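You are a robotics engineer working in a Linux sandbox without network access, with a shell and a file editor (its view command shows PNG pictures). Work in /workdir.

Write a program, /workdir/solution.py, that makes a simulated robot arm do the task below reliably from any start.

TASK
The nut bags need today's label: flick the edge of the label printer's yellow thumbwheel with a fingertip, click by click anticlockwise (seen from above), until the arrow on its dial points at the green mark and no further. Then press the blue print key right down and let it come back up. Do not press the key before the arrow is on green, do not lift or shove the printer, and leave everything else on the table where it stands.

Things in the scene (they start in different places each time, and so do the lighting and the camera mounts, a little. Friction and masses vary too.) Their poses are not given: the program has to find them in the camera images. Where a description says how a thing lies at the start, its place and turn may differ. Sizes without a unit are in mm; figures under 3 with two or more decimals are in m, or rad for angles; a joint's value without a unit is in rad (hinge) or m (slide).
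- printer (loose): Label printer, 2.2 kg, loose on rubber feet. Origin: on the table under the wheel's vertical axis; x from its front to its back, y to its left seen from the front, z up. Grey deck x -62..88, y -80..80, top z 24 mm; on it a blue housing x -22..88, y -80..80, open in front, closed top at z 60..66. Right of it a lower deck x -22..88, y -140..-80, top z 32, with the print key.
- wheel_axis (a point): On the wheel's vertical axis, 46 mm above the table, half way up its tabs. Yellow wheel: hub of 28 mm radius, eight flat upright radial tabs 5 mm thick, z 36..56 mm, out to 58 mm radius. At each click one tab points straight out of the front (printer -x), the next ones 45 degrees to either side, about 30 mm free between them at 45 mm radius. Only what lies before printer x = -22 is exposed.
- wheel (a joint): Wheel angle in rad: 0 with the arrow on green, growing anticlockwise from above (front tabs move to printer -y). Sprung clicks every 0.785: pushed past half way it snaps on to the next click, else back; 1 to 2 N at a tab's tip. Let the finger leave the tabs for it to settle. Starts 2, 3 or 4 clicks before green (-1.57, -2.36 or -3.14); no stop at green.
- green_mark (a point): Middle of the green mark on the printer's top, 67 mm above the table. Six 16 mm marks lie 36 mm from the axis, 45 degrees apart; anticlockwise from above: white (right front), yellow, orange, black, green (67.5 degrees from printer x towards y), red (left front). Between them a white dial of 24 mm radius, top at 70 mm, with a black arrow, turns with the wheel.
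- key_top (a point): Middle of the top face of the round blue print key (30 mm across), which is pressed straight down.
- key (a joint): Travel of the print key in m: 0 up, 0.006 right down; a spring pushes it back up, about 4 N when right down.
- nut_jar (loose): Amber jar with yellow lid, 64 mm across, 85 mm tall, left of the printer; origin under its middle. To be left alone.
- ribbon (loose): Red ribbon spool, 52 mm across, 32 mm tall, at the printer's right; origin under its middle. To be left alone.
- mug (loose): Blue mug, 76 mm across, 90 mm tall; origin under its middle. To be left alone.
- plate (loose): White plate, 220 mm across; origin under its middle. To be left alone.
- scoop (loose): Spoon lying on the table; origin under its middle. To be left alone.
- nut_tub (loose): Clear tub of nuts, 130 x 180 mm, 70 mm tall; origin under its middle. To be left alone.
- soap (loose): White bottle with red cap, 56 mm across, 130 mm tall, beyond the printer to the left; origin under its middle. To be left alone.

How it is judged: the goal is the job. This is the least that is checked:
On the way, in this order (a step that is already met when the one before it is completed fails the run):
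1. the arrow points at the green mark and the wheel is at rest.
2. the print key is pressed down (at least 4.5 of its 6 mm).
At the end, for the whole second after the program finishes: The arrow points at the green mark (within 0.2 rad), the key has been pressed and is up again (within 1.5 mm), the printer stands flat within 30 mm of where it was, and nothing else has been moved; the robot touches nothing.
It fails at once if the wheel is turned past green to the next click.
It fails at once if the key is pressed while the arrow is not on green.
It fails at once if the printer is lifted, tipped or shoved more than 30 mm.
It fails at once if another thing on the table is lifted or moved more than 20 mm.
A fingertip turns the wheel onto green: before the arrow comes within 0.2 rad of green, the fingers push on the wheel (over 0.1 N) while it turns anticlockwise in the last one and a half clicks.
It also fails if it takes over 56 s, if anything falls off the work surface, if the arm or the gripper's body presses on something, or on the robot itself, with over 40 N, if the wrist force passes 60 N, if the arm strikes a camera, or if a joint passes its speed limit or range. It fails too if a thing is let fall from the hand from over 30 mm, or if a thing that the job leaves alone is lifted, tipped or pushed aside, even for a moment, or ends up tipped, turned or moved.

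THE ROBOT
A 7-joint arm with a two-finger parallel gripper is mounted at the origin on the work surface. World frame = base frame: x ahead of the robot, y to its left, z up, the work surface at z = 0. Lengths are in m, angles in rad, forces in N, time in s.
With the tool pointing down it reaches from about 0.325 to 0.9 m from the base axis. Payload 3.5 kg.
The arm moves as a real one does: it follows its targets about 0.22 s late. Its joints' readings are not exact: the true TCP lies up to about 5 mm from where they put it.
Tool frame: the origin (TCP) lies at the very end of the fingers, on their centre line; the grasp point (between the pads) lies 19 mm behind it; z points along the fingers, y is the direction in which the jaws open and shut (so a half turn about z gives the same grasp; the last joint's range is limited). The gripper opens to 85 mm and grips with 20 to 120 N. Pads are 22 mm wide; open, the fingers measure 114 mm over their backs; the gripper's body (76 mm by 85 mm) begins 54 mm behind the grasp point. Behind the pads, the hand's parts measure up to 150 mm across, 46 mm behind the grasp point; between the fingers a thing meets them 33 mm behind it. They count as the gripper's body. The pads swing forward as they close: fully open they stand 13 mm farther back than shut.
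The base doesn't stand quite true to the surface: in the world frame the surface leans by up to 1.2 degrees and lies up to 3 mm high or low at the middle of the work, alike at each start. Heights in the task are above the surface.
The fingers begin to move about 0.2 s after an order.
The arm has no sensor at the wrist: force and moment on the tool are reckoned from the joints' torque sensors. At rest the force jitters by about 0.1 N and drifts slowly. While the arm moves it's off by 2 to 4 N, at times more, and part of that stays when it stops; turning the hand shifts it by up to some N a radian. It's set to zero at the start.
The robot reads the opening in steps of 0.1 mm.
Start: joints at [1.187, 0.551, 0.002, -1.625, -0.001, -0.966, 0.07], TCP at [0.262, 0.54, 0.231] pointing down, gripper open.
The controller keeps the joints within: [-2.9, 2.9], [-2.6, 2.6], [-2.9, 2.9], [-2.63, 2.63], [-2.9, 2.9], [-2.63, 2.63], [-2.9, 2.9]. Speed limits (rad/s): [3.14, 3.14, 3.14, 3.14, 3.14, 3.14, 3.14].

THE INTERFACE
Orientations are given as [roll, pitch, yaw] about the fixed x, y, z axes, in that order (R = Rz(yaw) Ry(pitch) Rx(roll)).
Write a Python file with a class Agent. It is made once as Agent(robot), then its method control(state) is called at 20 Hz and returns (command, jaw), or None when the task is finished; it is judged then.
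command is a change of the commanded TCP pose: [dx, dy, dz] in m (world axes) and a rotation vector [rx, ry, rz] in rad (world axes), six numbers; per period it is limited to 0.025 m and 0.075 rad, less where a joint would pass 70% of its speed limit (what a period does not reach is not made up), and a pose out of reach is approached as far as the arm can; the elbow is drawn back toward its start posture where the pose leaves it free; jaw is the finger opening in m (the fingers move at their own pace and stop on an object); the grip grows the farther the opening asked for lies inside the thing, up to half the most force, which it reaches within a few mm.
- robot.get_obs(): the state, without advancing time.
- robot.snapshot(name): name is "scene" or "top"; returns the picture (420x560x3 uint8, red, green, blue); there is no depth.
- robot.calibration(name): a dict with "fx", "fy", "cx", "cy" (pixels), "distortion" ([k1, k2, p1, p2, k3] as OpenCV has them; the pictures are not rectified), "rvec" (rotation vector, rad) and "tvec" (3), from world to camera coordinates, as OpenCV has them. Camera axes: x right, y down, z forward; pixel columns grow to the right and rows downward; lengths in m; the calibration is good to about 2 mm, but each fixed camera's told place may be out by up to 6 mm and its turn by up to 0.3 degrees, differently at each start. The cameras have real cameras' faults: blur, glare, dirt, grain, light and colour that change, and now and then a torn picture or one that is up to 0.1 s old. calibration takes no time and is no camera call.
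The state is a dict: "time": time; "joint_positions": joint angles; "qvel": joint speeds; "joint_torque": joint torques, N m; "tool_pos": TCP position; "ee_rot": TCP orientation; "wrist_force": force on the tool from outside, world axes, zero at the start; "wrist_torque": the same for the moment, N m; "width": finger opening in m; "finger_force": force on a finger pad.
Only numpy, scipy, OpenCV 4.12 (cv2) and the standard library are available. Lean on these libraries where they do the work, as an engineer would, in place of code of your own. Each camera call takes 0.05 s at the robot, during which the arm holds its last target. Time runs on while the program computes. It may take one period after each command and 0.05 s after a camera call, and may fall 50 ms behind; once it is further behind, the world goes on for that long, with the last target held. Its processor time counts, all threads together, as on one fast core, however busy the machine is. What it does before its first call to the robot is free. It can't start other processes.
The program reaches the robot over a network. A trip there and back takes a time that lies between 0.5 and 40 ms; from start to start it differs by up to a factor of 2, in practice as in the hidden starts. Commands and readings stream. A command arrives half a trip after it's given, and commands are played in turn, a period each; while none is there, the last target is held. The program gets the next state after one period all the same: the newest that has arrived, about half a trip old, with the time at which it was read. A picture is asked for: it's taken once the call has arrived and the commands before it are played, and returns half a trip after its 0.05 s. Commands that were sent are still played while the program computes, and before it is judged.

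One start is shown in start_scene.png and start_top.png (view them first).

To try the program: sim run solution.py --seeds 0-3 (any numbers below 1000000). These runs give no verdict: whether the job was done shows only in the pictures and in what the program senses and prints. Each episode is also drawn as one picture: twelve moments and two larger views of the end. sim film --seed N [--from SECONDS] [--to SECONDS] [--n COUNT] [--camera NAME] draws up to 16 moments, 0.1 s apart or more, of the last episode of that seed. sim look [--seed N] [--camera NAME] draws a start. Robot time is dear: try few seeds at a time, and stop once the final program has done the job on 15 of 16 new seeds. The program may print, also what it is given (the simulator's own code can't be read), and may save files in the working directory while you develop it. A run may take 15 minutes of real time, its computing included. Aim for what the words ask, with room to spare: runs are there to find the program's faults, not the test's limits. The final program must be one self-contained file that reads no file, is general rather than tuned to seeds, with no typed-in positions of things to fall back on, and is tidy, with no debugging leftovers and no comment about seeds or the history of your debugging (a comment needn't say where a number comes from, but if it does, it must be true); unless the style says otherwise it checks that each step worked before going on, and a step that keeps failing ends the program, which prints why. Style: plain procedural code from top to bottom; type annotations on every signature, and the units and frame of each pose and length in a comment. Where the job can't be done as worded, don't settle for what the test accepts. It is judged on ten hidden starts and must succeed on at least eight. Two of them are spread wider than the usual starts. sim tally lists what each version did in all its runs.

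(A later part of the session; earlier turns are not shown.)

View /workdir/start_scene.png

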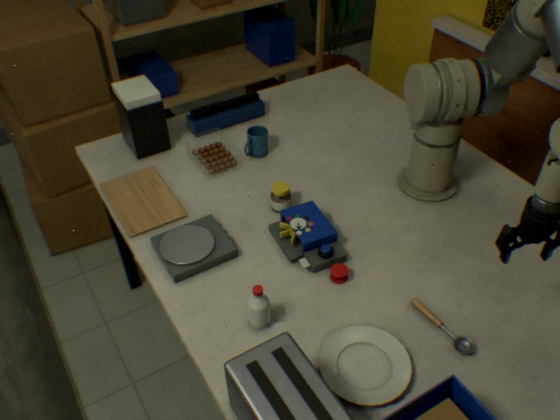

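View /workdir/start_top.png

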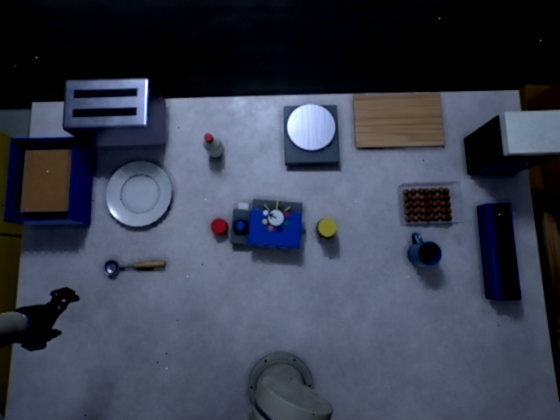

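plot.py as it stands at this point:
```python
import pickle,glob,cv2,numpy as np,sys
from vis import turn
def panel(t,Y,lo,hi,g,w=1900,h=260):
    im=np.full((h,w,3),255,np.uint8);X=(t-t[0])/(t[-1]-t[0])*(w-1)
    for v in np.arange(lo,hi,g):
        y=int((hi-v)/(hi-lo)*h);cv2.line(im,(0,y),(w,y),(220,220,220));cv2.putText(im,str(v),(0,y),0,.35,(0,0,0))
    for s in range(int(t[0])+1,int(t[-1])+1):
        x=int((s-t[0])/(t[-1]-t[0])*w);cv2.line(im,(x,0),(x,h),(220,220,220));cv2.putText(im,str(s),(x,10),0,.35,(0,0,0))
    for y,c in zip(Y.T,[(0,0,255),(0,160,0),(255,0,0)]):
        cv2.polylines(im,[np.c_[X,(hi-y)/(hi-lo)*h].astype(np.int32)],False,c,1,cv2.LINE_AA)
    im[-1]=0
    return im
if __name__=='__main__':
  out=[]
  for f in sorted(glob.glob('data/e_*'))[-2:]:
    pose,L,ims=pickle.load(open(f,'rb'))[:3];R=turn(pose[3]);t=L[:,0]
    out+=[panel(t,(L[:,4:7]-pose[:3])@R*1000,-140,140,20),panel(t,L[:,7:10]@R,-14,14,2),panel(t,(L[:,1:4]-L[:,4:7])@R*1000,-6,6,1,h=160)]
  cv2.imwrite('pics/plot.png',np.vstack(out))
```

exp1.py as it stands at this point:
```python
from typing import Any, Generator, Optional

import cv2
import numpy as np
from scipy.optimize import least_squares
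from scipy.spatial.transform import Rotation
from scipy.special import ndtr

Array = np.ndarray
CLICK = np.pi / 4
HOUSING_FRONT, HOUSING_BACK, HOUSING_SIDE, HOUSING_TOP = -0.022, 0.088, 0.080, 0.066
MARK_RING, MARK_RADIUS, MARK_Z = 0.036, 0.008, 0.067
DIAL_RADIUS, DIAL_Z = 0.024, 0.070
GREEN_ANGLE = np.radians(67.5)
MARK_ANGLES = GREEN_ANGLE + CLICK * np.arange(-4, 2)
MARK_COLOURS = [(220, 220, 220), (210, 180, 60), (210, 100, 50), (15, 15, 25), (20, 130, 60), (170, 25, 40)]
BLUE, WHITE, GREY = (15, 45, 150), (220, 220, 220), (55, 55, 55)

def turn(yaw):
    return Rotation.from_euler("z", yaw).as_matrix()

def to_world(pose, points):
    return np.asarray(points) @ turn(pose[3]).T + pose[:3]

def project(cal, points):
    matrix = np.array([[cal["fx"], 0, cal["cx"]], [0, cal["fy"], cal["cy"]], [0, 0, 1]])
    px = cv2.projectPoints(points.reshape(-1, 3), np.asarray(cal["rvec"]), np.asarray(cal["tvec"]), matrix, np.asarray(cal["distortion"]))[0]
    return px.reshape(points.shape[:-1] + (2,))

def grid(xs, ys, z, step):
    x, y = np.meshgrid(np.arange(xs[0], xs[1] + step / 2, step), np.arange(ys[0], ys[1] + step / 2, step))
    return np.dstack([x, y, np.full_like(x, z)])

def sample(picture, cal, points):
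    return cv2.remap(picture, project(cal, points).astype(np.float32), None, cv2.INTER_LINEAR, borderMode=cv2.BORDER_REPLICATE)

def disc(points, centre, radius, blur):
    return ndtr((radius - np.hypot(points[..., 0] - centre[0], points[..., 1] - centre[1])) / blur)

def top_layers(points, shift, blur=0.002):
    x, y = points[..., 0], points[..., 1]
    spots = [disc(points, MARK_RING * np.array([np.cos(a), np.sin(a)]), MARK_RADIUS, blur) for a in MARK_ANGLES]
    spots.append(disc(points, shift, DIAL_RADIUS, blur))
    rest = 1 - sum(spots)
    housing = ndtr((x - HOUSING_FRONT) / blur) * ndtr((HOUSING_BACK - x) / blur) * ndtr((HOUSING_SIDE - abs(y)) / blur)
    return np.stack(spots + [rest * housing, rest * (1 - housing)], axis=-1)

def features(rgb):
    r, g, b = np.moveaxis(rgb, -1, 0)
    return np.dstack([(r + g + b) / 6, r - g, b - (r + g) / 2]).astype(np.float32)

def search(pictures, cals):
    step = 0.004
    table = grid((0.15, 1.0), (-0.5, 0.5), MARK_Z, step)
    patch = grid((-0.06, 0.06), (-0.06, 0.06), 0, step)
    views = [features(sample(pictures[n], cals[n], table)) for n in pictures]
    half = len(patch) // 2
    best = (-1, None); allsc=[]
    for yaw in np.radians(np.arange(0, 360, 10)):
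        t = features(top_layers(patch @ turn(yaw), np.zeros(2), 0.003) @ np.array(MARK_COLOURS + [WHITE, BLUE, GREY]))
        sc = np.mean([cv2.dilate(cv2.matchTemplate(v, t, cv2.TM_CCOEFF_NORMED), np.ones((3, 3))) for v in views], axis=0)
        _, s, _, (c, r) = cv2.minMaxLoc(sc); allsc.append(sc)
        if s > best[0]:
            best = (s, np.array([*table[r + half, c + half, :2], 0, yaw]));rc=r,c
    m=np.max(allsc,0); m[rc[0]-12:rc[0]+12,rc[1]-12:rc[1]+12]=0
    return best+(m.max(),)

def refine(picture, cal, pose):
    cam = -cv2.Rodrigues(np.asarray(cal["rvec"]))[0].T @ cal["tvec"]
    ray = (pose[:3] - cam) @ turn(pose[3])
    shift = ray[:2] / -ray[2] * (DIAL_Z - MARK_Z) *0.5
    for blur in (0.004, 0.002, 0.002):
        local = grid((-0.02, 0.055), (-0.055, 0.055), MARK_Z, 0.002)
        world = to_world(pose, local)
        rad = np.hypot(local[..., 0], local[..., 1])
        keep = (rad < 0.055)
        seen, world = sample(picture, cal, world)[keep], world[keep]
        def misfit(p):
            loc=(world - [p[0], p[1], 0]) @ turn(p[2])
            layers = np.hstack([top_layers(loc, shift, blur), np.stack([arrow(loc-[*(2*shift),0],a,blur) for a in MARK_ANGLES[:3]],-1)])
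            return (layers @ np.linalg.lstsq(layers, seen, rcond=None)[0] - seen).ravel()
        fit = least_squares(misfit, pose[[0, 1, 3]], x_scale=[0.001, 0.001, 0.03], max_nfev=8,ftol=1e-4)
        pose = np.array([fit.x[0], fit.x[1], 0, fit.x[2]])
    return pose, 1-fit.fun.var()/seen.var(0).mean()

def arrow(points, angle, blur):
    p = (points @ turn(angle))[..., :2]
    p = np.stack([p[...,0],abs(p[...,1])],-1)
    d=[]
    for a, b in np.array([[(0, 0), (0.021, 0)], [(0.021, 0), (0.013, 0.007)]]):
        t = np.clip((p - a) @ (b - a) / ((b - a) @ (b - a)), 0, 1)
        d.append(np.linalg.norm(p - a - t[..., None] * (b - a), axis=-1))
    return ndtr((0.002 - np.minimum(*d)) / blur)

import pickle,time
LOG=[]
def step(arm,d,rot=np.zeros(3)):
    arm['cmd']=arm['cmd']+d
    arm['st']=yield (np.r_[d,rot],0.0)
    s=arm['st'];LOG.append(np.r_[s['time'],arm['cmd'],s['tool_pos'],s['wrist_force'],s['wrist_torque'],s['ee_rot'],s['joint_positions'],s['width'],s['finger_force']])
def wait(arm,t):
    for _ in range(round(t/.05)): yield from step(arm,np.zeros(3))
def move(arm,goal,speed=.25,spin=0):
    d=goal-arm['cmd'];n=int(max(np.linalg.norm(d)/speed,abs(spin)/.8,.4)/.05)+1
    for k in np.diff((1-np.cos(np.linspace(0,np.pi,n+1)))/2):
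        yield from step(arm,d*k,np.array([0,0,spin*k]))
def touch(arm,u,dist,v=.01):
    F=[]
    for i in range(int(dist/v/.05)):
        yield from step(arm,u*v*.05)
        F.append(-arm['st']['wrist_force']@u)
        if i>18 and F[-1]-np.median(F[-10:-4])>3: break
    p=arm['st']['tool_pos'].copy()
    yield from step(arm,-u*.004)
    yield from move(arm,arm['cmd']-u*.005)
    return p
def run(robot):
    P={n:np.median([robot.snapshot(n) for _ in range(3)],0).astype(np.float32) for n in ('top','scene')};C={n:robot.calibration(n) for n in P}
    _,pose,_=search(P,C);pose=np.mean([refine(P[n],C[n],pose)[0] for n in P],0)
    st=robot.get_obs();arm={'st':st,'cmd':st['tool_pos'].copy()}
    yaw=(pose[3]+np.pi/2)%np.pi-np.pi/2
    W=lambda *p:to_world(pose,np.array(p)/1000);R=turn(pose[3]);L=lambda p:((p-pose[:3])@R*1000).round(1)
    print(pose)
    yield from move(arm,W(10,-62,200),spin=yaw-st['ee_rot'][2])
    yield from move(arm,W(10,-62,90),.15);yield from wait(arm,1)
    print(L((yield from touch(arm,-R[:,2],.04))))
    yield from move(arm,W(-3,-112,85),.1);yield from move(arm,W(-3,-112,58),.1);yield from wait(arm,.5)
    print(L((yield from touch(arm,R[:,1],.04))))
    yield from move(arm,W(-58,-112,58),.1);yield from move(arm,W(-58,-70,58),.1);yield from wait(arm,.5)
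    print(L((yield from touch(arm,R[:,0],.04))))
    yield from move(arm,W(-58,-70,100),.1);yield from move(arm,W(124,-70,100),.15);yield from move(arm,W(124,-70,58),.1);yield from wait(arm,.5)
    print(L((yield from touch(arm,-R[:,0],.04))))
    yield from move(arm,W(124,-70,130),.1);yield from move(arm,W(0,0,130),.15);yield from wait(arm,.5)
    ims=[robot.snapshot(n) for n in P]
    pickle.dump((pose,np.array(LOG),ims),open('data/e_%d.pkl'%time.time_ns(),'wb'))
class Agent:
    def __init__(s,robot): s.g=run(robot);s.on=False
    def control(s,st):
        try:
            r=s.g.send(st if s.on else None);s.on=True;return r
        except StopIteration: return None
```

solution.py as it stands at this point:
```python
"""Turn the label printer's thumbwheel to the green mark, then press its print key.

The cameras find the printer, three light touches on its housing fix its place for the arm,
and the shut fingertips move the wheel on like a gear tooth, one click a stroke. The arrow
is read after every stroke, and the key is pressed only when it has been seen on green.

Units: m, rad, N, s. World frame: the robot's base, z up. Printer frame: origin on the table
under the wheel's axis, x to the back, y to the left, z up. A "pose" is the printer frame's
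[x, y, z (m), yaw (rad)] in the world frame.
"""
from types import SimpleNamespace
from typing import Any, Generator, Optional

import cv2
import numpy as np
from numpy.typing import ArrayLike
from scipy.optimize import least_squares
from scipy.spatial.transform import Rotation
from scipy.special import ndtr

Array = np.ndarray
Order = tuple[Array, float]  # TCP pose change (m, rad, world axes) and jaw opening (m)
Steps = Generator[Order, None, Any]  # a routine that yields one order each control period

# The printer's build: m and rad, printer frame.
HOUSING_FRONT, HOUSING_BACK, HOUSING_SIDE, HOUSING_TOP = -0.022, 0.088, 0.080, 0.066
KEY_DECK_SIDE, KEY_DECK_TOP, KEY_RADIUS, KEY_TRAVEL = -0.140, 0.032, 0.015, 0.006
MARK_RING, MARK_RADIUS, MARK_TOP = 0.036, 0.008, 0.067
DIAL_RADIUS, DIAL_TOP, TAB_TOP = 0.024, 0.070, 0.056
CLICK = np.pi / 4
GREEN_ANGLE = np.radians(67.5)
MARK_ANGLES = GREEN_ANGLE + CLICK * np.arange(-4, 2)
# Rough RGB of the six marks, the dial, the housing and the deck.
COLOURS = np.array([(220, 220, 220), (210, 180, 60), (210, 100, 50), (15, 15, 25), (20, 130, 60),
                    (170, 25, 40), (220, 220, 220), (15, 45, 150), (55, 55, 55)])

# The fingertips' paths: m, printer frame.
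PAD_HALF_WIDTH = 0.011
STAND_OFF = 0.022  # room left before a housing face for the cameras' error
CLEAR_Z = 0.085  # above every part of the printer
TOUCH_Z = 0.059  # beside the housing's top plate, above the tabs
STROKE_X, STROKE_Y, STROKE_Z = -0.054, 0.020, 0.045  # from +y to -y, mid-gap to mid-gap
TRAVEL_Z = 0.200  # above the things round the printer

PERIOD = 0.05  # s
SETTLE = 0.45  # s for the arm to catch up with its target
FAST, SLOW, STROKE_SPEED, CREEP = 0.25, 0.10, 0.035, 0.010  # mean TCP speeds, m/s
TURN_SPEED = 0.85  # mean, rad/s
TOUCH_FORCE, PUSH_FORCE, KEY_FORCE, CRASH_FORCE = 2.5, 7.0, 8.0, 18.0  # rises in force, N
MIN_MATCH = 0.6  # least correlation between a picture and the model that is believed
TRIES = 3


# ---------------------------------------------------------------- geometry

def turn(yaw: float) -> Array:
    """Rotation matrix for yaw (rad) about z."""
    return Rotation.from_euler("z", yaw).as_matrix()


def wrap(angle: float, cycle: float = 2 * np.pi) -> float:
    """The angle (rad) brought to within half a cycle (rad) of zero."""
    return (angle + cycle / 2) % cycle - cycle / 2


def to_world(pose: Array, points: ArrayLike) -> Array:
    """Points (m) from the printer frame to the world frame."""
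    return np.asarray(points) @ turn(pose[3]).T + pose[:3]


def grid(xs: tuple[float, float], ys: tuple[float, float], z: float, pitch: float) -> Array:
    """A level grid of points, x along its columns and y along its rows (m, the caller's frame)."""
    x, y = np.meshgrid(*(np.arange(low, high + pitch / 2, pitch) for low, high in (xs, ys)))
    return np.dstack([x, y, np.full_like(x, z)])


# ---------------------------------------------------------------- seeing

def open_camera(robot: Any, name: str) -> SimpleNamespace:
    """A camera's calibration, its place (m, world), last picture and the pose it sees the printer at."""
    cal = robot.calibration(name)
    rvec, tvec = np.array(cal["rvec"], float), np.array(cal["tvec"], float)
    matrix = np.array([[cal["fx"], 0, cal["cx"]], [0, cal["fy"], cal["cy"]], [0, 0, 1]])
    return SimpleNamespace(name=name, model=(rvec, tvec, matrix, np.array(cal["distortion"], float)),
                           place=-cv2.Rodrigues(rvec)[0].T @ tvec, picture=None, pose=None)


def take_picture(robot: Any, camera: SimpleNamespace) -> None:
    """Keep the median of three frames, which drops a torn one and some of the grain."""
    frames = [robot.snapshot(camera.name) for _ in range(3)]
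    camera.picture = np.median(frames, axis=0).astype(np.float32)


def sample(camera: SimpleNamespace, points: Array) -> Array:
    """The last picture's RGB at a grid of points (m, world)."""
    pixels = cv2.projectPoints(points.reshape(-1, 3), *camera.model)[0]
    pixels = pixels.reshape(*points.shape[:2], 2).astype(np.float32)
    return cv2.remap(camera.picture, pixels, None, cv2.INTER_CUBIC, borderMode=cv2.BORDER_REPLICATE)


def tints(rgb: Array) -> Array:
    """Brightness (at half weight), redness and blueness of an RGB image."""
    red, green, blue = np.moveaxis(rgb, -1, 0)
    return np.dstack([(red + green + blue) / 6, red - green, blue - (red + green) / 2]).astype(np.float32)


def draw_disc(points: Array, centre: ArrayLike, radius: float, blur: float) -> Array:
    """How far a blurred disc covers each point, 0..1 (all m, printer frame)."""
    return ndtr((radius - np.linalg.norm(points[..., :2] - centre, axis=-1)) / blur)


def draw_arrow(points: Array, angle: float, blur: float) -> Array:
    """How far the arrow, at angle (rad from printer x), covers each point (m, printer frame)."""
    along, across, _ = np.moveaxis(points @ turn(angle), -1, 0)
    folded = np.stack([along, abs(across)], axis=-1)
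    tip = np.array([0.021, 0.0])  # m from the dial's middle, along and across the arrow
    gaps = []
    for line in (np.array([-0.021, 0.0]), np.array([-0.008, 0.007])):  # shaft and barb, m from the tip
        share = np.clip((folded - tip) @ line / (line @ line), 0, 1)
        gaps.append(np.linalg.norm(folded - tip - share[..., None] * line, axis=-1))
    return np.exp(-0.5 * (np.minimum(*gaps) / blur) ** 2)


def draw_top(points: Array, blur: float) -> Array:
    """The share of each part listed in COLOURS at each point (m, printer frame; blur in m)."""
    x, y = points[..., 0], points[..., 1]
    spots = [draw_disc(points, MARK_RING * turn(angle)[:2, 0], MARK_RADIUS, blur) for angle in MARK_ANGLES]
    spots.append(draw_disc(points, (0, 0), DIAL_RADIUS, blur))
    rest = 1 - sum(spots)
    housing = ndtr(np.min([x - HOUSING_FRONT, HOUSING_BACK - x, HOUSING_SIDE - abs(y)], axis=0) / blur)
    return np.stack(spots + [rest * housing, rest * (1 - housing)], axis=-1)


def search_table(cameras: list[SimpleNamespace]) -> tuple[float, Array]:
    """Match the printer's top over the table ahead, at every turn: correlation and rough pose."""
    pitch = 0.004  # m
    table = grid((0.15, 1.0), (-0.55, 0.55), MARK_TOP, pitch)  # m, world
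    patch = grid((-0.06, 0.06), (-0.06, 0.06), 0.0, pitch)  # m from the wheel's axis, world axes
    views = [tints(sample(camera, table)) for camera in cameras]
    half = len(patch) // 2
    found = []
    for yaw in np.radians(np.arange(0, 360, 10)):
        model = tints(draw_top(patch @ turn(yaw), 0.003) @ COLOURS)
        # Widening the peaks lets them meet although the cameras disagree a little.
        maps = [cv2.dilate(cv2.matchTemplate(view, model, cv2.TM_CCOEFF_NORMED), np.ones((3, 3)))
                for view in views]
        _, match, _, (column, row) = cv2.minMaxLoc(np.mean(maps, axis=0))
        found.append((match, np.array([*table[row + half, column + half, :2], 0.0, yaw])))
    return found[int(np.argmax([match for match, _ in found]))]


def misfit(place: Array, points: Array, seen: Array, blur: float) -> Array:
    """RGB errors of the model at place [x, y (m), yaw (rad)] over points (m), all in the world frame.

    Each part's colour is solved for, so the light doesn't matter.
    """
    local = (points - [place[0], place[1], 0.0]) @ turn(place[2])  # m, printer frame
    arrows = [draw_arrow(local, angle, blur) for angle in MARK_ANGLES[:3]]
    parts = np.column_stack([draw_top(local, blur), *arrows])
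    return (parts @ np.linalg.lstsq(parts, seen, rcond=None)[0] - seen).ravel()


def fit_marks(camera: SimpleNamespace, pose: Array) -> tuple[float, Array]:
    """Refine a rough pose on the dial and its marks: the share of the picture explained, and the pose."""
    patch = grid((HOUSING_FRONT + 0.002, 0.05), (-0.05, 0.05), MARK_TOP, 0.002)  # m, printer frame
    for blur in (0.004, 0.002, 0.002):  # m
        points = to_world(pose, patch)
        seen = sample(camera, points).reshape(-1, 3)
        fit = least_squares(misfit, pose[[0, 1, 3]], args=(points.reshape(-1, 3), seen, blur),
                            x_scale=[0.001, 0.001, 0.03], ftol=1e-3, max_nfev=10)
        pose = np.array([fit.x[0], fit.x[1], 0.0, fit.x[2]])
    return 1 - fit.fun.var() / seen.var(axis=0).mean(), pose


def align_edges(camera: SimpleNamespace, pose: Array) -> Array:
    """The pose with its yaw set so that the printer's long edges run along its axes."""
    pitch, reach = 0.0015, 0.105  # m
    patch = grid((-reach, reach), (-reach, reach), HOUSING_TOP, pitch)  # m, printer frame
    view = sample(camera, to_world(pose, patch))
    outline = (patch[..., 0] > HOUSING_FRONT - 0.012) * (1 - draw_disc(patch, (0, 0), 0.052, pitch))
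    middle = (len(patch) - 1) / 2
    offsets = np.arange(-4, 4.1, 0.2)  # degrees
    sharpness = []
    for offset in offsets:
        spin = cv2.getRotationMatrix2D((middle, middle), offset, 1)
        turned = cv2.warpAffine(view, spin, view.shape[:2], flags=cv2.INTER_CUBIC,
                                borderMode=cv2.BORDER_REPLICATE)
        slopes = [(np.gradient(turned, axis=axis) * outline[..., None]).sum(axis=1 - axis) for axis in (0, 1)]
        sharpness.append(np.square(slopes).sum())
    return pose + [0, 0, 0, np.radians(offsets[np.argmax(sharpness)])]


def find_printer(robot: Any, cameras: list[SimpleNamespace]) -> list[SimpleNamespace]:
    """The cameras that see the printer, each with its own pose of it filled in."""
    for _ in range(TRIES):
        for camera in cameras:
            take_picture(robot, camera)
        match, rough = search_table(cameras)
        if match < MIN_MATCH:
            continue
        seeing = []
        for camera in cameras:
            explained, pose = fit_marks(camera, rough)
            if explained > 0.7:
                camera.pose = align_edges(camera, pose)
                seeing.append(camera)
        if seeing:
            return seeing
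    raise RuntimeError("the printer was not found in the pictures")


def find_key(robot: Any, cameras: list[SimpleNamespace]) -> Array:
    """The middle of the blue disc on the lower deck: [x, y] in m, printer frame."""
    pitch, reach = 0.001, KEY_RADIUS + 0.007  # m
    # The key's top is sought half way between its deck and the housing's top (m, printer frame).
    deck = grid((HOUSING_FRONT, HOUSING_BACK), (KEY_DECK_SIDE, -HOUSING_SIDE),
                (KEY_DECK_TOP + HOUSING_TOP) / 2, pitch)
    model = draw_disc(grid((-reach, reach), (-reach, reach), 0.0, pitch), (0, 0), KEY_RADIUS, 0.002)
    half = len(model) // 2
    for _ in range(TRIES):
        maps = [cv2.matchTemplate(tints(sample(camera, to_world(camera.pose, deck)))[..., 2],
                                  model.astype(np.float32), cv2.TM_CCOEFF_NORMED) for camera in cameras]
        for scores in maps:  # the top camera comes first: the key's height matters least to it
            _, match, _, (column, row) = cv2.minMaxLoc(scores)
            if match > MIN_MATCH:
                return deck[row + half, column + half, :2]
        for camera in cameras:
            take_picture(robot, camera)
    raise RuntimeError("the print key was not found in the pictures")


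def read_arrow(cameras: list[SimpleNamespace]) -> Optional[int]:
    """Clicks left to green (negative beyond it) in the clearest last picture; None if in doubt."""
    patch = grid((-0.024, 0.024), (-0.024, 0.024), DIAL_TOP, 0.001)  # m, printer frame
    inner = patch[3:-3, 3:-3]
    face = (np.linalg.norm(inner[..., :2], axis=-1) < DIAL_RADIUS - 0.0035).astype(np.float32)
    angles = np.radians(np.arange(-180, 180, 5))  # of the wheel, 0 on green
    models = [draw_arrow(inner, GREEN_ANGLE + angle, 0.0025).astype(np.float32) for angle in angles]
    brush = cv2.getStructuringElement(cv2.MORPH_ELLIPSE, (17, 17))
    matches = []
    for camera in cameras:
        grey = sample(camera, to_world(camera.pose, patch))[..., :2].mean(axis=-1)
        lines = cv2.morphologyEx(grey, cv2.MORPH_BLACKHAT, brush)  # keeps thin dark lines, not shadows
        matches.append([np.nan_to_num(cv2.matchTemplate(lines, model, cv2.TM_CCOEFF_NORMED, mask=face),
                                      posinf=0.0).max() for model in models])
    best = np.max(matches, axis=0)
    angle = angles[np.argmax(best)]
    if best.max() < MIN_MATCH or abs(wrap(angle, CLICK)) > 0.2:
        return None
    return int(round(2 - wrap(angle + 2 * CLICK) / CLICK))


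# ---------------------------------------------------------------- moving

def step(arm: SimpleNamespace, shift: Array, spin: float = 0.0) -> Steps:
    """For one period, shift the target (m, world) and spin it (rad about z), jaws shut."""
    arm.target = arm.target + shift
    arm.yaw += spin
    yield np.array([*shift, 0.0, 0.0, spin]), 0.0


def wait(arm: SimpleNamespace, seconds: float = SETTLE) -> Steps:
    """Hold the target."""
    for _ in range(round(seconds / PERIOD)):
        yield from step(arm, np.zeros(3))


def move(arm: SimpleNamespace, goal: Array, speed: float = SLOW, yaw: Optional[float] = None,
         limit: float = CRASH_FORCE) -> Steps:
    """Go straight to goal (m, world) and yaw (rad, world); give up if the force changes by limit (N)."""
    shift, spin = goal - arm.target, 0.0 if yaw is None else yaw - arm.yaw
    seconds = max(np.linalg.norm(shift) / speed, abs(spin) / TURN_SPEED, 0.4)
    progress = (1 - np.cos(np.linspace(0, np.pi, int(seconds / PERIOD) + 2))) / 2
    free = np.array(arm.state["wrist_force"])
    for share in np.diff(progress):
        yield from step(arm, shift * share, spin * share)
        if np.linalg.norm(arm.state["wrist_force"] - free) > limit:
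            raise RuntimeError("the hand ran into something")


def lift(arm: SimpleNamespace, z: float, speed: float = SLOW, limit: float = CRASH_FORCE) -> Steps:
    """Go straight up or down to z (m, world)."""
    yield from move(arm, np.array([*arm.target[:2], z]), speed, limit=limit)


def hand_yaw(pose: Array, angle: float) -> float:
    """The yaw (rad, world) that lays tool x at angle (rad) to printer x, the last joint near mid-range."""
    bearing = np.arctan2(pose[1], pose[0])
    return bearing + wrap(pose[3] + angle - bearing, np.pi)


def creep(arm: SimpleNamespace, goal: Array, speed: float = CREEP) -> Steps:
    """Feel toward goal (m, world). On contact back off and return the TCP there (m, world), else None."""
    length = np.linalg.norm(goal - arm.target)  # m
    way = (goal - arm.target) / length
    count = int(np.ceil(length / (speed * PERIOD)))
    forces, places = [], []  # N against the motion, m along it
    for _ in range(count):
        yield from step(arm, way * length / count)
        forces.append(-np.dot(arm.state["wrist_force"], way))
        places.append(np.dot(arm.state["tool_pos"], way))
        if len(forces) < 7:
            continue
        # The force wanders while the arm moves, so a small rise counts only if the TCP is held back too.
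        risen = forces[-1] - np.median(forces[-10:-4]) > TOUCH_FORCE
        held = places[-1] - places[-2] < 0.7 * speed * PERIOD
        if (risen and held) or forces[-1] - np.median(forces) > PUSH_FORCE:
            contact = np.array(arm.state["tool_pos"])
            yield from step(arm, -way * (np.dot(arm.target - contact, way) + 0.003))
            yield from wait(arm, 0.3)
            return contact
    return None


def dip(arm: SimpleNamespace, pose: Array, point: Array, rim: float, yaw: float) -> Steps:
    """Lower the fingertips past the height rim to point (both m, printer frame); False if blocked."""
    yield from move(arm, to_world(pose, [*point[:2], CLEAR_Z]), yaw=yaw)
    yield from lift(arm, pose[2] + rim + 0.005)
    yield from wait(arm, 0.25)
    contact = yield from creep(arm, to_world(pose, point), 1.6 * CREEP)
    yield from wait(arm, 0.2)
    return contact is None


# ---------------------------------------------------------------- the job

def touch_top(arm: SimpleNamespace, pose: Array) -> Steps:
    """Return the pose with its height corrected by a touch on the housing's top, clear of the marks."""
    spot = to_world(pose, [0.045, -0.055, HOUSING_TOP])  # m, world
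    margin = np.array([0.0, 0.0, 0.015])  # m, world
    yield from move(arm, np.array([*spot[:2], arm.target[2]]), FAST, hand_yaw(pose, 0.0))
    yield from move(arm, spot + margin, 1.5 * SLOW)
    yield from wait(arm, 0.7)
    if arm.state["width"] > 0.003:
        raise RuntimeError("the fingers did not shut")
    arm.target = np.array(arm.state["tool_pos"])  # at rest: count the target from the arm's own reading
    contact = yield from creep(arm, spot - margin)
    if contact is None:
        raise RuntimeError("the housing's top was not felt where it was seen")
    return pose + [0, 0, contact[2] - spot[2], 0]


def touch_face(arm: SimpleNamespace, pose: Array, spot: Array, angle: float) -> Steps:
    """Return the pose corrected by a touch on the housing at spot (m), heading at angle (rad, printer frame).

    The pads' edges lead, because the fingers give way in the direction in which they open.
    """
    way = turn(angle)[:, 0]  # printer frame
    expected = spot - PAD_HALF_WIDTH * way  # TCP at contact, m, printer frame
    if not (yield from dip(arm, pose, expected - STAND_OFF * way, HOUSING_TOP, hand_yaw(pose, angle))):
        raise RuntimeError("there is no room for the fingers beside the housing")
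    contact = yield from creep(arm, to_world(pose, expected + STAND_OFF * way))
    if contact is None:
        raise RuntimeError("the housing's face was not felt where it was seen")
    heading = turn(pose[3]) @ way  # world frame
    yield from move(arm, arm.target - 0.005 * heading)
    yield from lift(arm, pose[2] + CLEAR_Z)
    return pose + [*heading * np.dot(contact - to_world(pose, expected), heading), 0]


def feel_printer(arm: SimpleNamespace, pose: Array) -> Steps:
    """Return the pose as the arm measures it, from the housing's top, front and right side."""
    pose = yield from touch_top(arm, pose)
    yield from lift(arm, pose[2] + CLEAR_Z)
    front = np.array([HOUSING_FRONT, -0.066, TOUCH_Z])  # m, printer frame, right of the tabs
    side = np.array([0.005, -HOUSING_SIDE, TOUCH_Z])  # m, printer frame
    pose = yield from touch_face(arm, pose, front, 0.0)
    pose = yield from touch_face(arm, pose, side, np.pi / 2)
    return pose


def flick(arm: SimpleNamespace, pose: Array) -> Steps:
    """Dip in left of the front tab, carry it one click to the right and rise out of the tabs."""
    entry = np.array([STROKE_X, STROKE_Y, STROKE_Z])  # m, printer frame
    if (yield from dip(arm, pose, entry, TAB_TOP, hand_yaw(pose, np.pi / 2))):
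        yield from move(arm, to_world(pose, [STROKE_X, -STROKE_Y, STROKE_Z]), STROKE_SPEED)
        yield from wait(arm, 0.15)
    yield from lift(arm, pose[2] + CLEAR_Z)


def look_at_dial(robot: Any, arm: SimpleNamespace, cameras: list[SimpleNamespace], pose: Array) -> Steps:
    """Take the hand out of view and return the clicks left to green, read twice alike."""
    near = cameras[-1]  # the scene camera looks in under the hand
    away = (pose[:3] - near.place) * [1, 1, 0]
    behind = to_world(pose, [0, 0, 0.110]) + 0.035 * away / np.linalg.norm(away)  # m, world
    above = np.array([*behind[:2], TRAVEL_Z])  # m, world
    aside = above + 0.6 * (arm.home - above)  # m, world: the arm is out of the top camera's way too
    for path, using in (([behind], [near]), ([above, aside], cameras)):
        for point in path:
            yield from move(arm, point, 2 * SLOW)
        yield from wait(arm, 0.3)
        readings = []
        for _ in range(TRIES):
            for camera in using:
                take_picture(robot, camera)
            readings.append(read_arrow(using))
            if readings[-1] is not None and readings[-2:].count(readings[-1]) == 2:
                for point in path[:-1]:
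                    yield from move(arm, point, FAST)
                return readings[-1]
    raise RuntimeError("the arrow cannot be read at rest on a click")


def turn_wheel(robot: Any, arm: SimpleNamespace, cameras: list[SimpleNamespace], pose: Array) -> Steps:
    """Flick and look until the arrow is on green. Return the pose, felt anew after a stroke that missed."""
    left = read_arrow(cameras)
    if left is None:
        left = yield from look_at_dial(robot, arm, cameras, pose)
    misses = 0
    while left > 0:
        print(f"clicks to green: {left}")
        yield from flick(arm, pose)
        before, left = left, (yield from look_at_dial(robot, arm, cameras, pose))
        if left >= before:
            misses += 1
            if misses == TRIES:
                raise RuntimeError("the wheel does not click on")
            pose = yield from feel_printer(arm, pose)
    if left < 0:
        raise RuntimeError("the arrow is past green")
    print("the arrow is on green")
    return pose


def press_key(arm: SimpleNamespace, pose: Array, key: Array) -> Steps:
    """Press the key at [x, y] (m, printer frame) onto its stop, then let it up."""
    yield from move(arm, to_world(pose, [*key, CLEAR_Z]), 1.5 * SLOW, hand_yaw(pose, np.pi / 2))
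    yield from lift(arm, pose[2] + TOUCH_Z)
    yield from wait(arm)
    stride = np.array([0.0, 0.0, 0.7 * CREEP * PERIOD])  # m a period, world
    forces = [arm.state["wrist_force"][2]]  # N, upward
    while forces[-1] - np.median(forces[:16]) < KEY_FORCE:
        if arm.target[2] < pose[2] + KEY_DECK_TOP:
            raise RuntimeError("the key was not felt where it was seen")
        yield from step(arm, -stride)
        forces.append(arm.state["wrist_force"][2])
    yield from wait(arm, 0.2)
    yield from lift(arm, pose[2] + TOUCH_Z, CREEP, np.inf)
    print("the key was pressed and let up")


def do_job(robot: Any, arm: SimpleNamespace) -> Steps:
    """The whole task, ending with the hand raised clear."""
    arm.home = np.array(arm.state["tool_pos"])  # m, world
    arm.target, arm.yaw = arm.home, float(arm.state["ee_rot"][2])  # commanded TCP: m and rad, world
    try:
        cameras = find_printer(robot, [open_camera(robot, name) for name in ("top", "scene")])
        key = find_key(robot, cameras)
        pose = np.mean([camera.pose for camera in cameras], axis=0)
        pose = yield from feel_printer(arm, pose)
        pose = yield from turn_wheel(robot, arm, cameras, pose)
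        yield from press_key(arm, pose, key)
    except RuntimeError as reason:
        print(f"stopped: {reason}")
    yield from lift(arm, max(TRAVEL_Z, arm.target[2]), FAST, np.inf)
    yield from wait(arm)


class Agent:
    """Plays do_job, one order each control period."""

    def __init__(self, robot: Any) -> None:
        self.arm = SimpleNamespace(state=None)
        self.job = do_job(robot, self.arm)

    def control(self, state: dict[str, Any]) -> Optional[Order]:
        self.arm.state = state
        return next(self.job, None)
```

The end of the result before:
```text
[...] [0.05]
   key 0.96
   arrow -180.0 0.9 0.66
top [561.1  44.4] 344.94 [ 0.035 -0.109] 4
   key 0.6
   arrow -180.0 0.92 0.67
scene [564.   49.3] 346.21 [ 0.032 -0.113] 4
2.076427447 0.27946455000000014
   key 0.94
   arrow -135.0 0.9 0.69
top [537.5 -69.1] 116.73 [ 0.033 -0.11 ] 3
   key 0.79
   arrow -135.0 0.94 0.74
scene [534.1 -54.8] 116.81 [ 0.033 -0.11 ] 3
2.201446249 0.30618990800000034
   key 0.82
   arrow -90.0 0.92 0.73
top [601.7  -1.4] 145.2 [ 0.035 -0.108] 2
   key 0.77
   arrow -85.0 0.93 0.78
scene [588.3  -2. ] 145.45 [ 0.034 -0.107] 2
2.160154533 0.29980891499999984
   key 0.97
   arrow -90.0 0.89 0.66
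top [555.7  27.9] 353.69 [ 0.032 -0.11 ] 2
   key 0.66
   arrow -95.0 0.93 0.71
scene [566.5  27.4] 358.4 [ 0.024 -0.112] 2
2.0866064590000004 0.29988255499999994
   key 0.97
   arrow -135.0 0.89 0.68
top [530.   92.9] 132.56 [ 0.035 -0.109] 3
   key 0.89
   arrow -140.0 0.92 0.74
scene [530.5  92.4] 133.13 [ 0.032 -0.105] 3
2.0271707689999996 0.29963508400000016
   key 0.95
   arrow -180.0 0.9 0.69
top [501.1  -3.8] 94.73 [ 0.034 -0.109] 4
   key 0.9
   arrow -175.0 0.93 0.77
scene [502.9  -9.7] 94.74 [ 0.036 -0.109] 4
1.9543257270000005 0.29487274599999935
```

```bash
cd /workdir; sed 's/^exec(src)/src=src.replace("    return pose + [0, 0, 0, np.radians(off","    print(camera.name,np.degrees(pose[3]).round(2),(np.array(sharpness)[::2]\/max(sharpness)*100).round().astype(int).tolist())\\n    return pose + [0, 0, 0, np.radians(off");exec(src)/' offline.py > o2.py; python3 o2.py | grep -v '^   '
```

```text
top 345.54 [81, 85, 88, 91, 94, 96, 97, 99, 100, 100, 99, 99, 98, 95, 92, 88, 84, 80, 77, 72, 69]
scene 346.41 [56, 60, 65, 71, 76, 81, 85, 90, 95, 99, 99, 94, 85, 75, 67, 62, 57, 54, 52, 50, 48]
top [561.1  44.4] 344.94 [ 0.035 -0.109] 4
scene [564.   49.3] 346.21 [ 0.032 -0.113] 4
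1.7968906379999998 0.29448843400000024
top 116.93 [68, 72, 75, 79, 84, 88, 92, 96, 99, 100, 100, 99, 98, 95, 92, 89, 85, 82, 78, 75, 73]
scene 117.21 [89, 89, 90, 92, 93, 95, 97, 97, 99, 100, 98, 94, 89, 83, 79, 77, 74, 72, 69, 67, 64]
top [537.5 -69.1] 116.73 [ 0.033 -0.11 ] 3
scene [534.1 -54.8] 116.81 [ 0.033 -0.11 ] 3
2.13195573 0.31514611400000003
top 145.8 [88, 89, 91, 92, 94, 96, 97, 99, 100, 100, 99, 98, 96, 94, 92, 91, 89, 89, 88, 87, 86]
scene 146.45 [68, 72, 76, 81, 87, 92, 97, 100, 100, 98, 93, 88, 84, 78, 74, 70, 66, 63, 60, 57, 55]
top [601.7  -1.4] 145.2 [ 0.035 -0.108] 2
scene [588.3  -2. ] 145.45 [ 0.034 -0.107] 2
2.249959608 0.3339257739999999
top 353.29 [71, 75, 78, 82, 85, 89, 91, 94, 97, 98, 99, 100, 100, 98, 95, 93, 89, 85, 81, 77, 73]
scene 355.4 [84, 86, 87, 88, 89, 90, 90, 91, 91, 91, 90, 91, 91, 93, 95, 97, 99, 100, 100, 99, 98]
top [555.7  27.9] 353.69 [ 0.032 -0.11 ] 2
scene [566.5  27.4] 358.4 [ 0.024 -0.112] 2
1.6509444210000002 0.3202240019999998
top 133.16 [64, 68, 73, 78, 84, 89, 93, 97, 99, 100, 98, 96, 93, 88, 83, 78, 72, 68, 64, 60, 57]
scene 133.73 [98, 99, 100, 99, 99, 100, 100, 100, 100, 100, 100, 100, 99, 98, 97, 96, 95, 93, 90, 88, 85]
top [530.   92.9] 132.56 [ 0.035 -0.109] 3
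scene [530.5  92.4] 133.13 [ 0.032 -0.105] 3
1.8324672070000005 0.3061159670000002
top 95.13 [65, 69, 74, 79, 84, 89, 93, 97, 99, 100, 99, 97, 94, 90, 85, 81, 76, 71, 67, 63, 60]
scene 96.34 [88, 90, 93, 96, 98, 99, 100, 99, 99, 98, 97, 94, 90, 85, 81, 77, 74, 70, 68, 66, 64]
top [501.1  -3.8] 94.73 [ 0.034 -0.109] 4
scene [502.9  -9.7] 94.74 [ 0.036 -0.109] 4
1.7856791960000002 0.3092887419999997
```

```bash
cd /workdir; python3 - <<'E'
s=open('solution.py').read()
if 'def align_edges' in s:
    a=s.index('def align_edges');b=s.index('def find_printer')
    s=s[:a]+s[b:]
s=s.replace("camera.pose = align_edges(camera, pose)","camera.pose = pose")
s=s.replace("""        pose = np.mean([camera.pose for camera in cameras], axis=0)
        pose = y""","""        pose = np.mean([camera.pose for camera in cameras], axis=0)
        pose[3] = cameras[0].pose[3]  # the view from above gives the better yaw
        pose = y""")
s=s.replace("= 2.5, 7.0, 8.0, 18.0","= 2.0, 7.0, 8.0, 18.0")
open('solution.py','w').write(s)
E
cat > mkdev.py <<'E'
s=open('solution.py').read().replace("    if best.max() < MIN","    print('   arrow',np.degrees(angle).round(),np.max(matches,1).round(2));IMS.append([sample(c,to_world(c.pose,grid((-.07,.09),(-.14,.08),.07,.001))) for c in cameras][-1]);RAW.append([dict(vars(c)) for c in cameras])\n    if best.max() < MIN")
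s=s.replace("        pose = yield from feel_printer(arm, pose)\n        pose = yield from turn","        p0=pose;pose = yield from feel_printer(arm, pose);arm.pose=pose;print(pose.round(3),((pose-p0)[:3]@turn(pose[3])*1000).round(1),key,arm.state['time'])\n        pose = yield from turn")
s+='''
import pickle,time
IMS=[];LOG=[];RAW=[]
_c=Agent.control
def control(self,s):
    r=_c(self,s);LOG.append(np.r_[s['time'],self.arm.target,s['tool_pos'],s['wrist_force'],s['ee_rot'],s['joint_positions']])
    if r is None: pickle.dump((getattr(self.arm,'pose',np.array([.55,0,0,0])),np.array(LOG),IMS,RAW),open('data/e_%d.pkl'%time.time_ns(),'wb'))
    return r
Agent.control=control
'''
open('dev.py','w').write(s)
E
python3 mkdev.py; sim run dev.py --seeds 1-2; python3 plot.py
```

View /workdir/pics/plot.png

```text
seed 1: ran (40.59 s, 0.8 s of it while the program computed)
  peaks (forces smoothed over 0.04 s; joint_speed as a share of its limit): {'wrist_N': 23.8, 'joint_speed': 0.34}
  printed:
    [ 0.563  0.017 -0.     6.166] [  3.3 -10.2  -0.2] [ 0.033 -0.11 ] 21.1583
       arrow -90.0 [0.89 0.94]
    clicks to green: 2
       arrow -45.0 [0.92]
       arrow -45.0 [0.93]
    clicks to green: 1
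       arrow 0.0 [0.94]
       arrow 0.0 [0.94]
    the arrow is on green
    the key was pressed and let up
seed 2: ran (46.22 s, 0.66 s of it while the program computed)
  peaks (forces smoothed over 0.04 s; joint_speed as a share of its limit): {'wrist_N': 18.97, 'joint_speed': 0.31}
  printed:
    [ 0.533 -0.073  0.     2.04 ] [-8.3  7.3  0.3] [ 0.033 -0.11 ] 21.7167
       arrow -135.0 [0.9  0.95]
    clicks to green: 3
       arrow -90.0 [0.94]
       arrow -90.0 [0.94]
    clicks to green: 2
       arrow -50.0 [0.93]
       arrow -50.0 [0.93]
    clicks to green: 1
       arrow 0.0 [0.91]
       arrow 0.0 [0.91]
    the arrow is on green
    the key was pressed and let up
seed 1 drawn, picture: /workdir/pics/film_11_1.png
seed 2 drawn, picture: /workdir/pics/film_11_2.png
2 run
```

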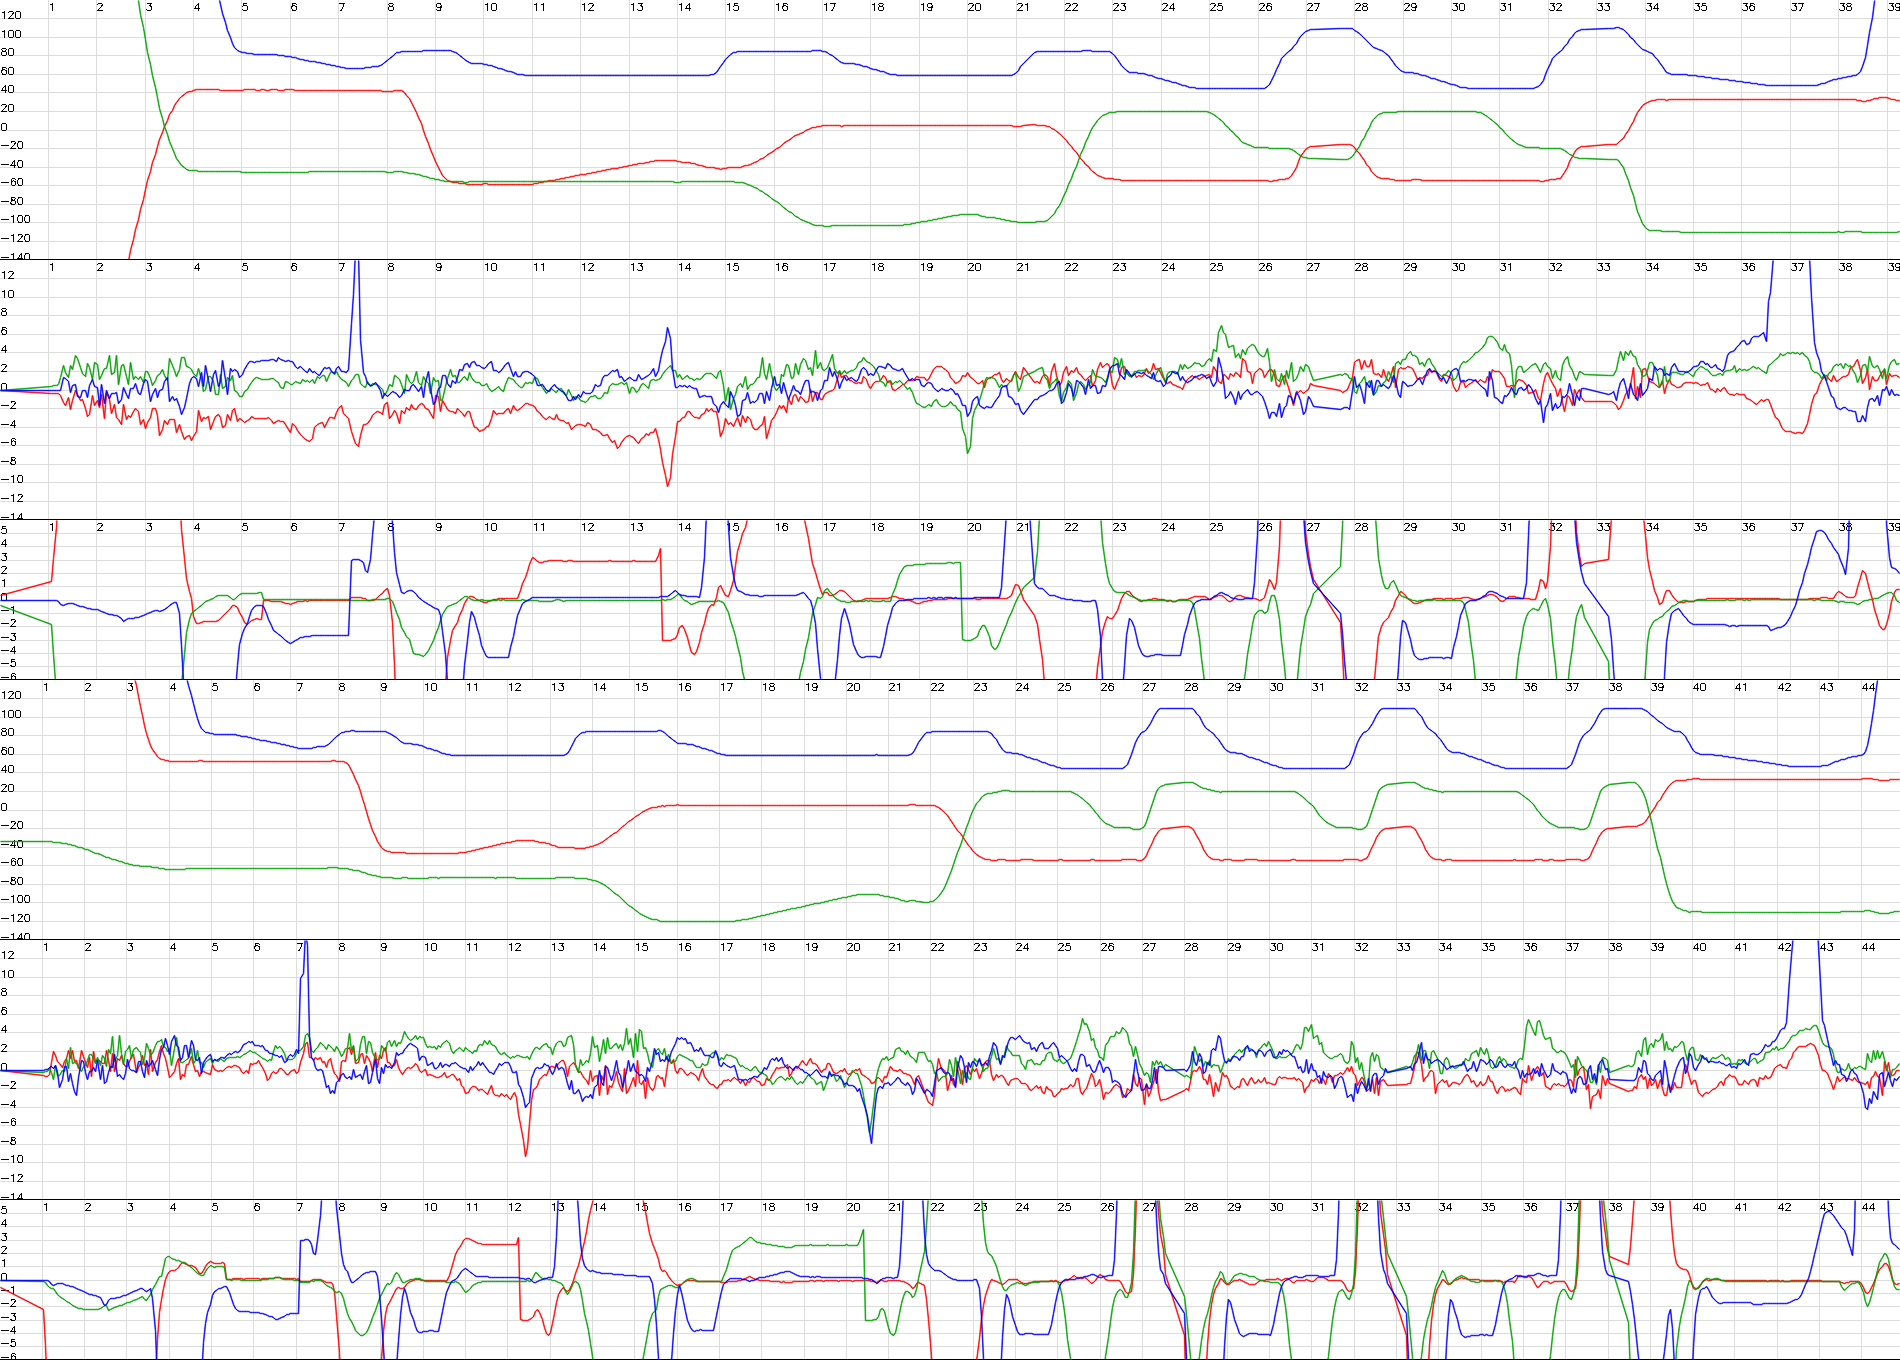

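```bash
cd /workdir; cat > keyc.py <<'E'
import pickle,glob,numpy as np,sys
for f in sorted(glob.glob('data/e_*'))[-int(sys.argv[1]):]:
    pose,L=pickle.load(open(f,'rb'))[:2];L=L[-125:];z=(L[:,6]-pose[2])*1000
    print(' '.join('%.1f:%.1f'%a for a in zip(z[z<62],L[z<62,9])),'\n')
E
python3 keyc.py 2
```

View /workdir/pics/film_11_2.png

```text
60.7:1.6 60.0:2.4 59.8:2.8 59.7:2.5 59.7:2.0 59.6:2.0 59.5:2.0 59.4:1.9 59.2:2.0 59.0:2.2 58.8:2.5 58.4:2.5 58.0:2.6 57.7:3.1 57.3:3.1 57.0:2.7 56.6:2.8 56.3:2.4 55.9:2.4 55.6:2.8 55.2:2.3 54.9:2.2 54.5:2.0 54.2:2.3 53.9:3.7 53.6:4.1 53.2:4.1 52.9:4.3 52.6:4.6 52.2:4.9 51.8:5.3 51.5:5.3 51.1:4.9 50.8:5.0 50.4:5.6 50.1:5.8 49.7:5.8 49.4:5.8 49.0:5.9 48.7:6.2 48.3:5.3 48.0:9.5 48.0:10.4 47.9:14.6 47.9:16.3 47.8:19.4 47.7:21.3 47.7:23.2 47.7:23.8 47.7:24.5 47.7:24.6 47.7:24.7 47.7:24.6 47.7:24.7 47.7:24.5 47.7:24.5 47.7:22.6 47.8:18.8 47.9:14.4 48.0:10.0 48.1:5.2 48.4:4.0 49.0:3.2 49.8:2.0 50.6:1.5 51.5:1.0 52.4:0.2 53.2:-0.7 54.0:-0.8 54.6:-1.9 55.2:-2.0 55.9:-2.0 56.5:-1.9 57.1:-1.9 57.5:-2.2 57.9:-2.2 58.2:-2.3 58.5:-2.3 59.5:-3.4 

61.6:-0.1 60.3:0.6 59.8:0.9 59.7:1.6 59.6:1.3 59.5:1.2 59.4:0.8 59.3:0.9 59.2:0.9 59.1:0.8 59.0:0.8 58.7:1.0 58.3:0.7 57.9:0.7 57.5:0.5 57.2:0.5 56.8:0.7 56.5:0.3 56.1:0.4 55.8:0.1 55.4:0.7 55.1:0.6 54.7:0.8 54.4:1.1 54.0:0.7 53.7:0.4 53.4:1.6 53.1:1.8 52.8:1.7 52.4:1.7 52.1:1.7 51.7:2.0 51.3:2.3 51.0:2.8 50.6:2.5 50.3:2.7 49.9:3.1 49.6:3.1 49.2:3.4 48.9:3.8 48.5:4.2 48.2:4.4 47.8:4.5 47.5:5.1 47.4:9.7 47.3:12.4 47.2:14.8 47.2:17.0 47.2:17.8 47.2:18.7 47.2:19.0 47.1:19.6 47.1:19.6 47.1:19.8 47.1:20.1 47.1:20.3 47.1:19.5 47.2:16.8 47.3:13.3 47.4:9.5 47.5:5.4 47.7:4.8 48.4:3.3 49.1:2.3 50.0:1.5 50.9:0.5 51.7:1.0 52.5:0.6 53.3:0.6 54.0:-0.5 54.6:-0.6 55.3:-1.2 56.0:-0.8 56.6:-0.1 57.2:0.1 57.6:-0.3 58.0:-0.5 58.3:-1.2 58.6:-1.5 59.8:-2.5
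```

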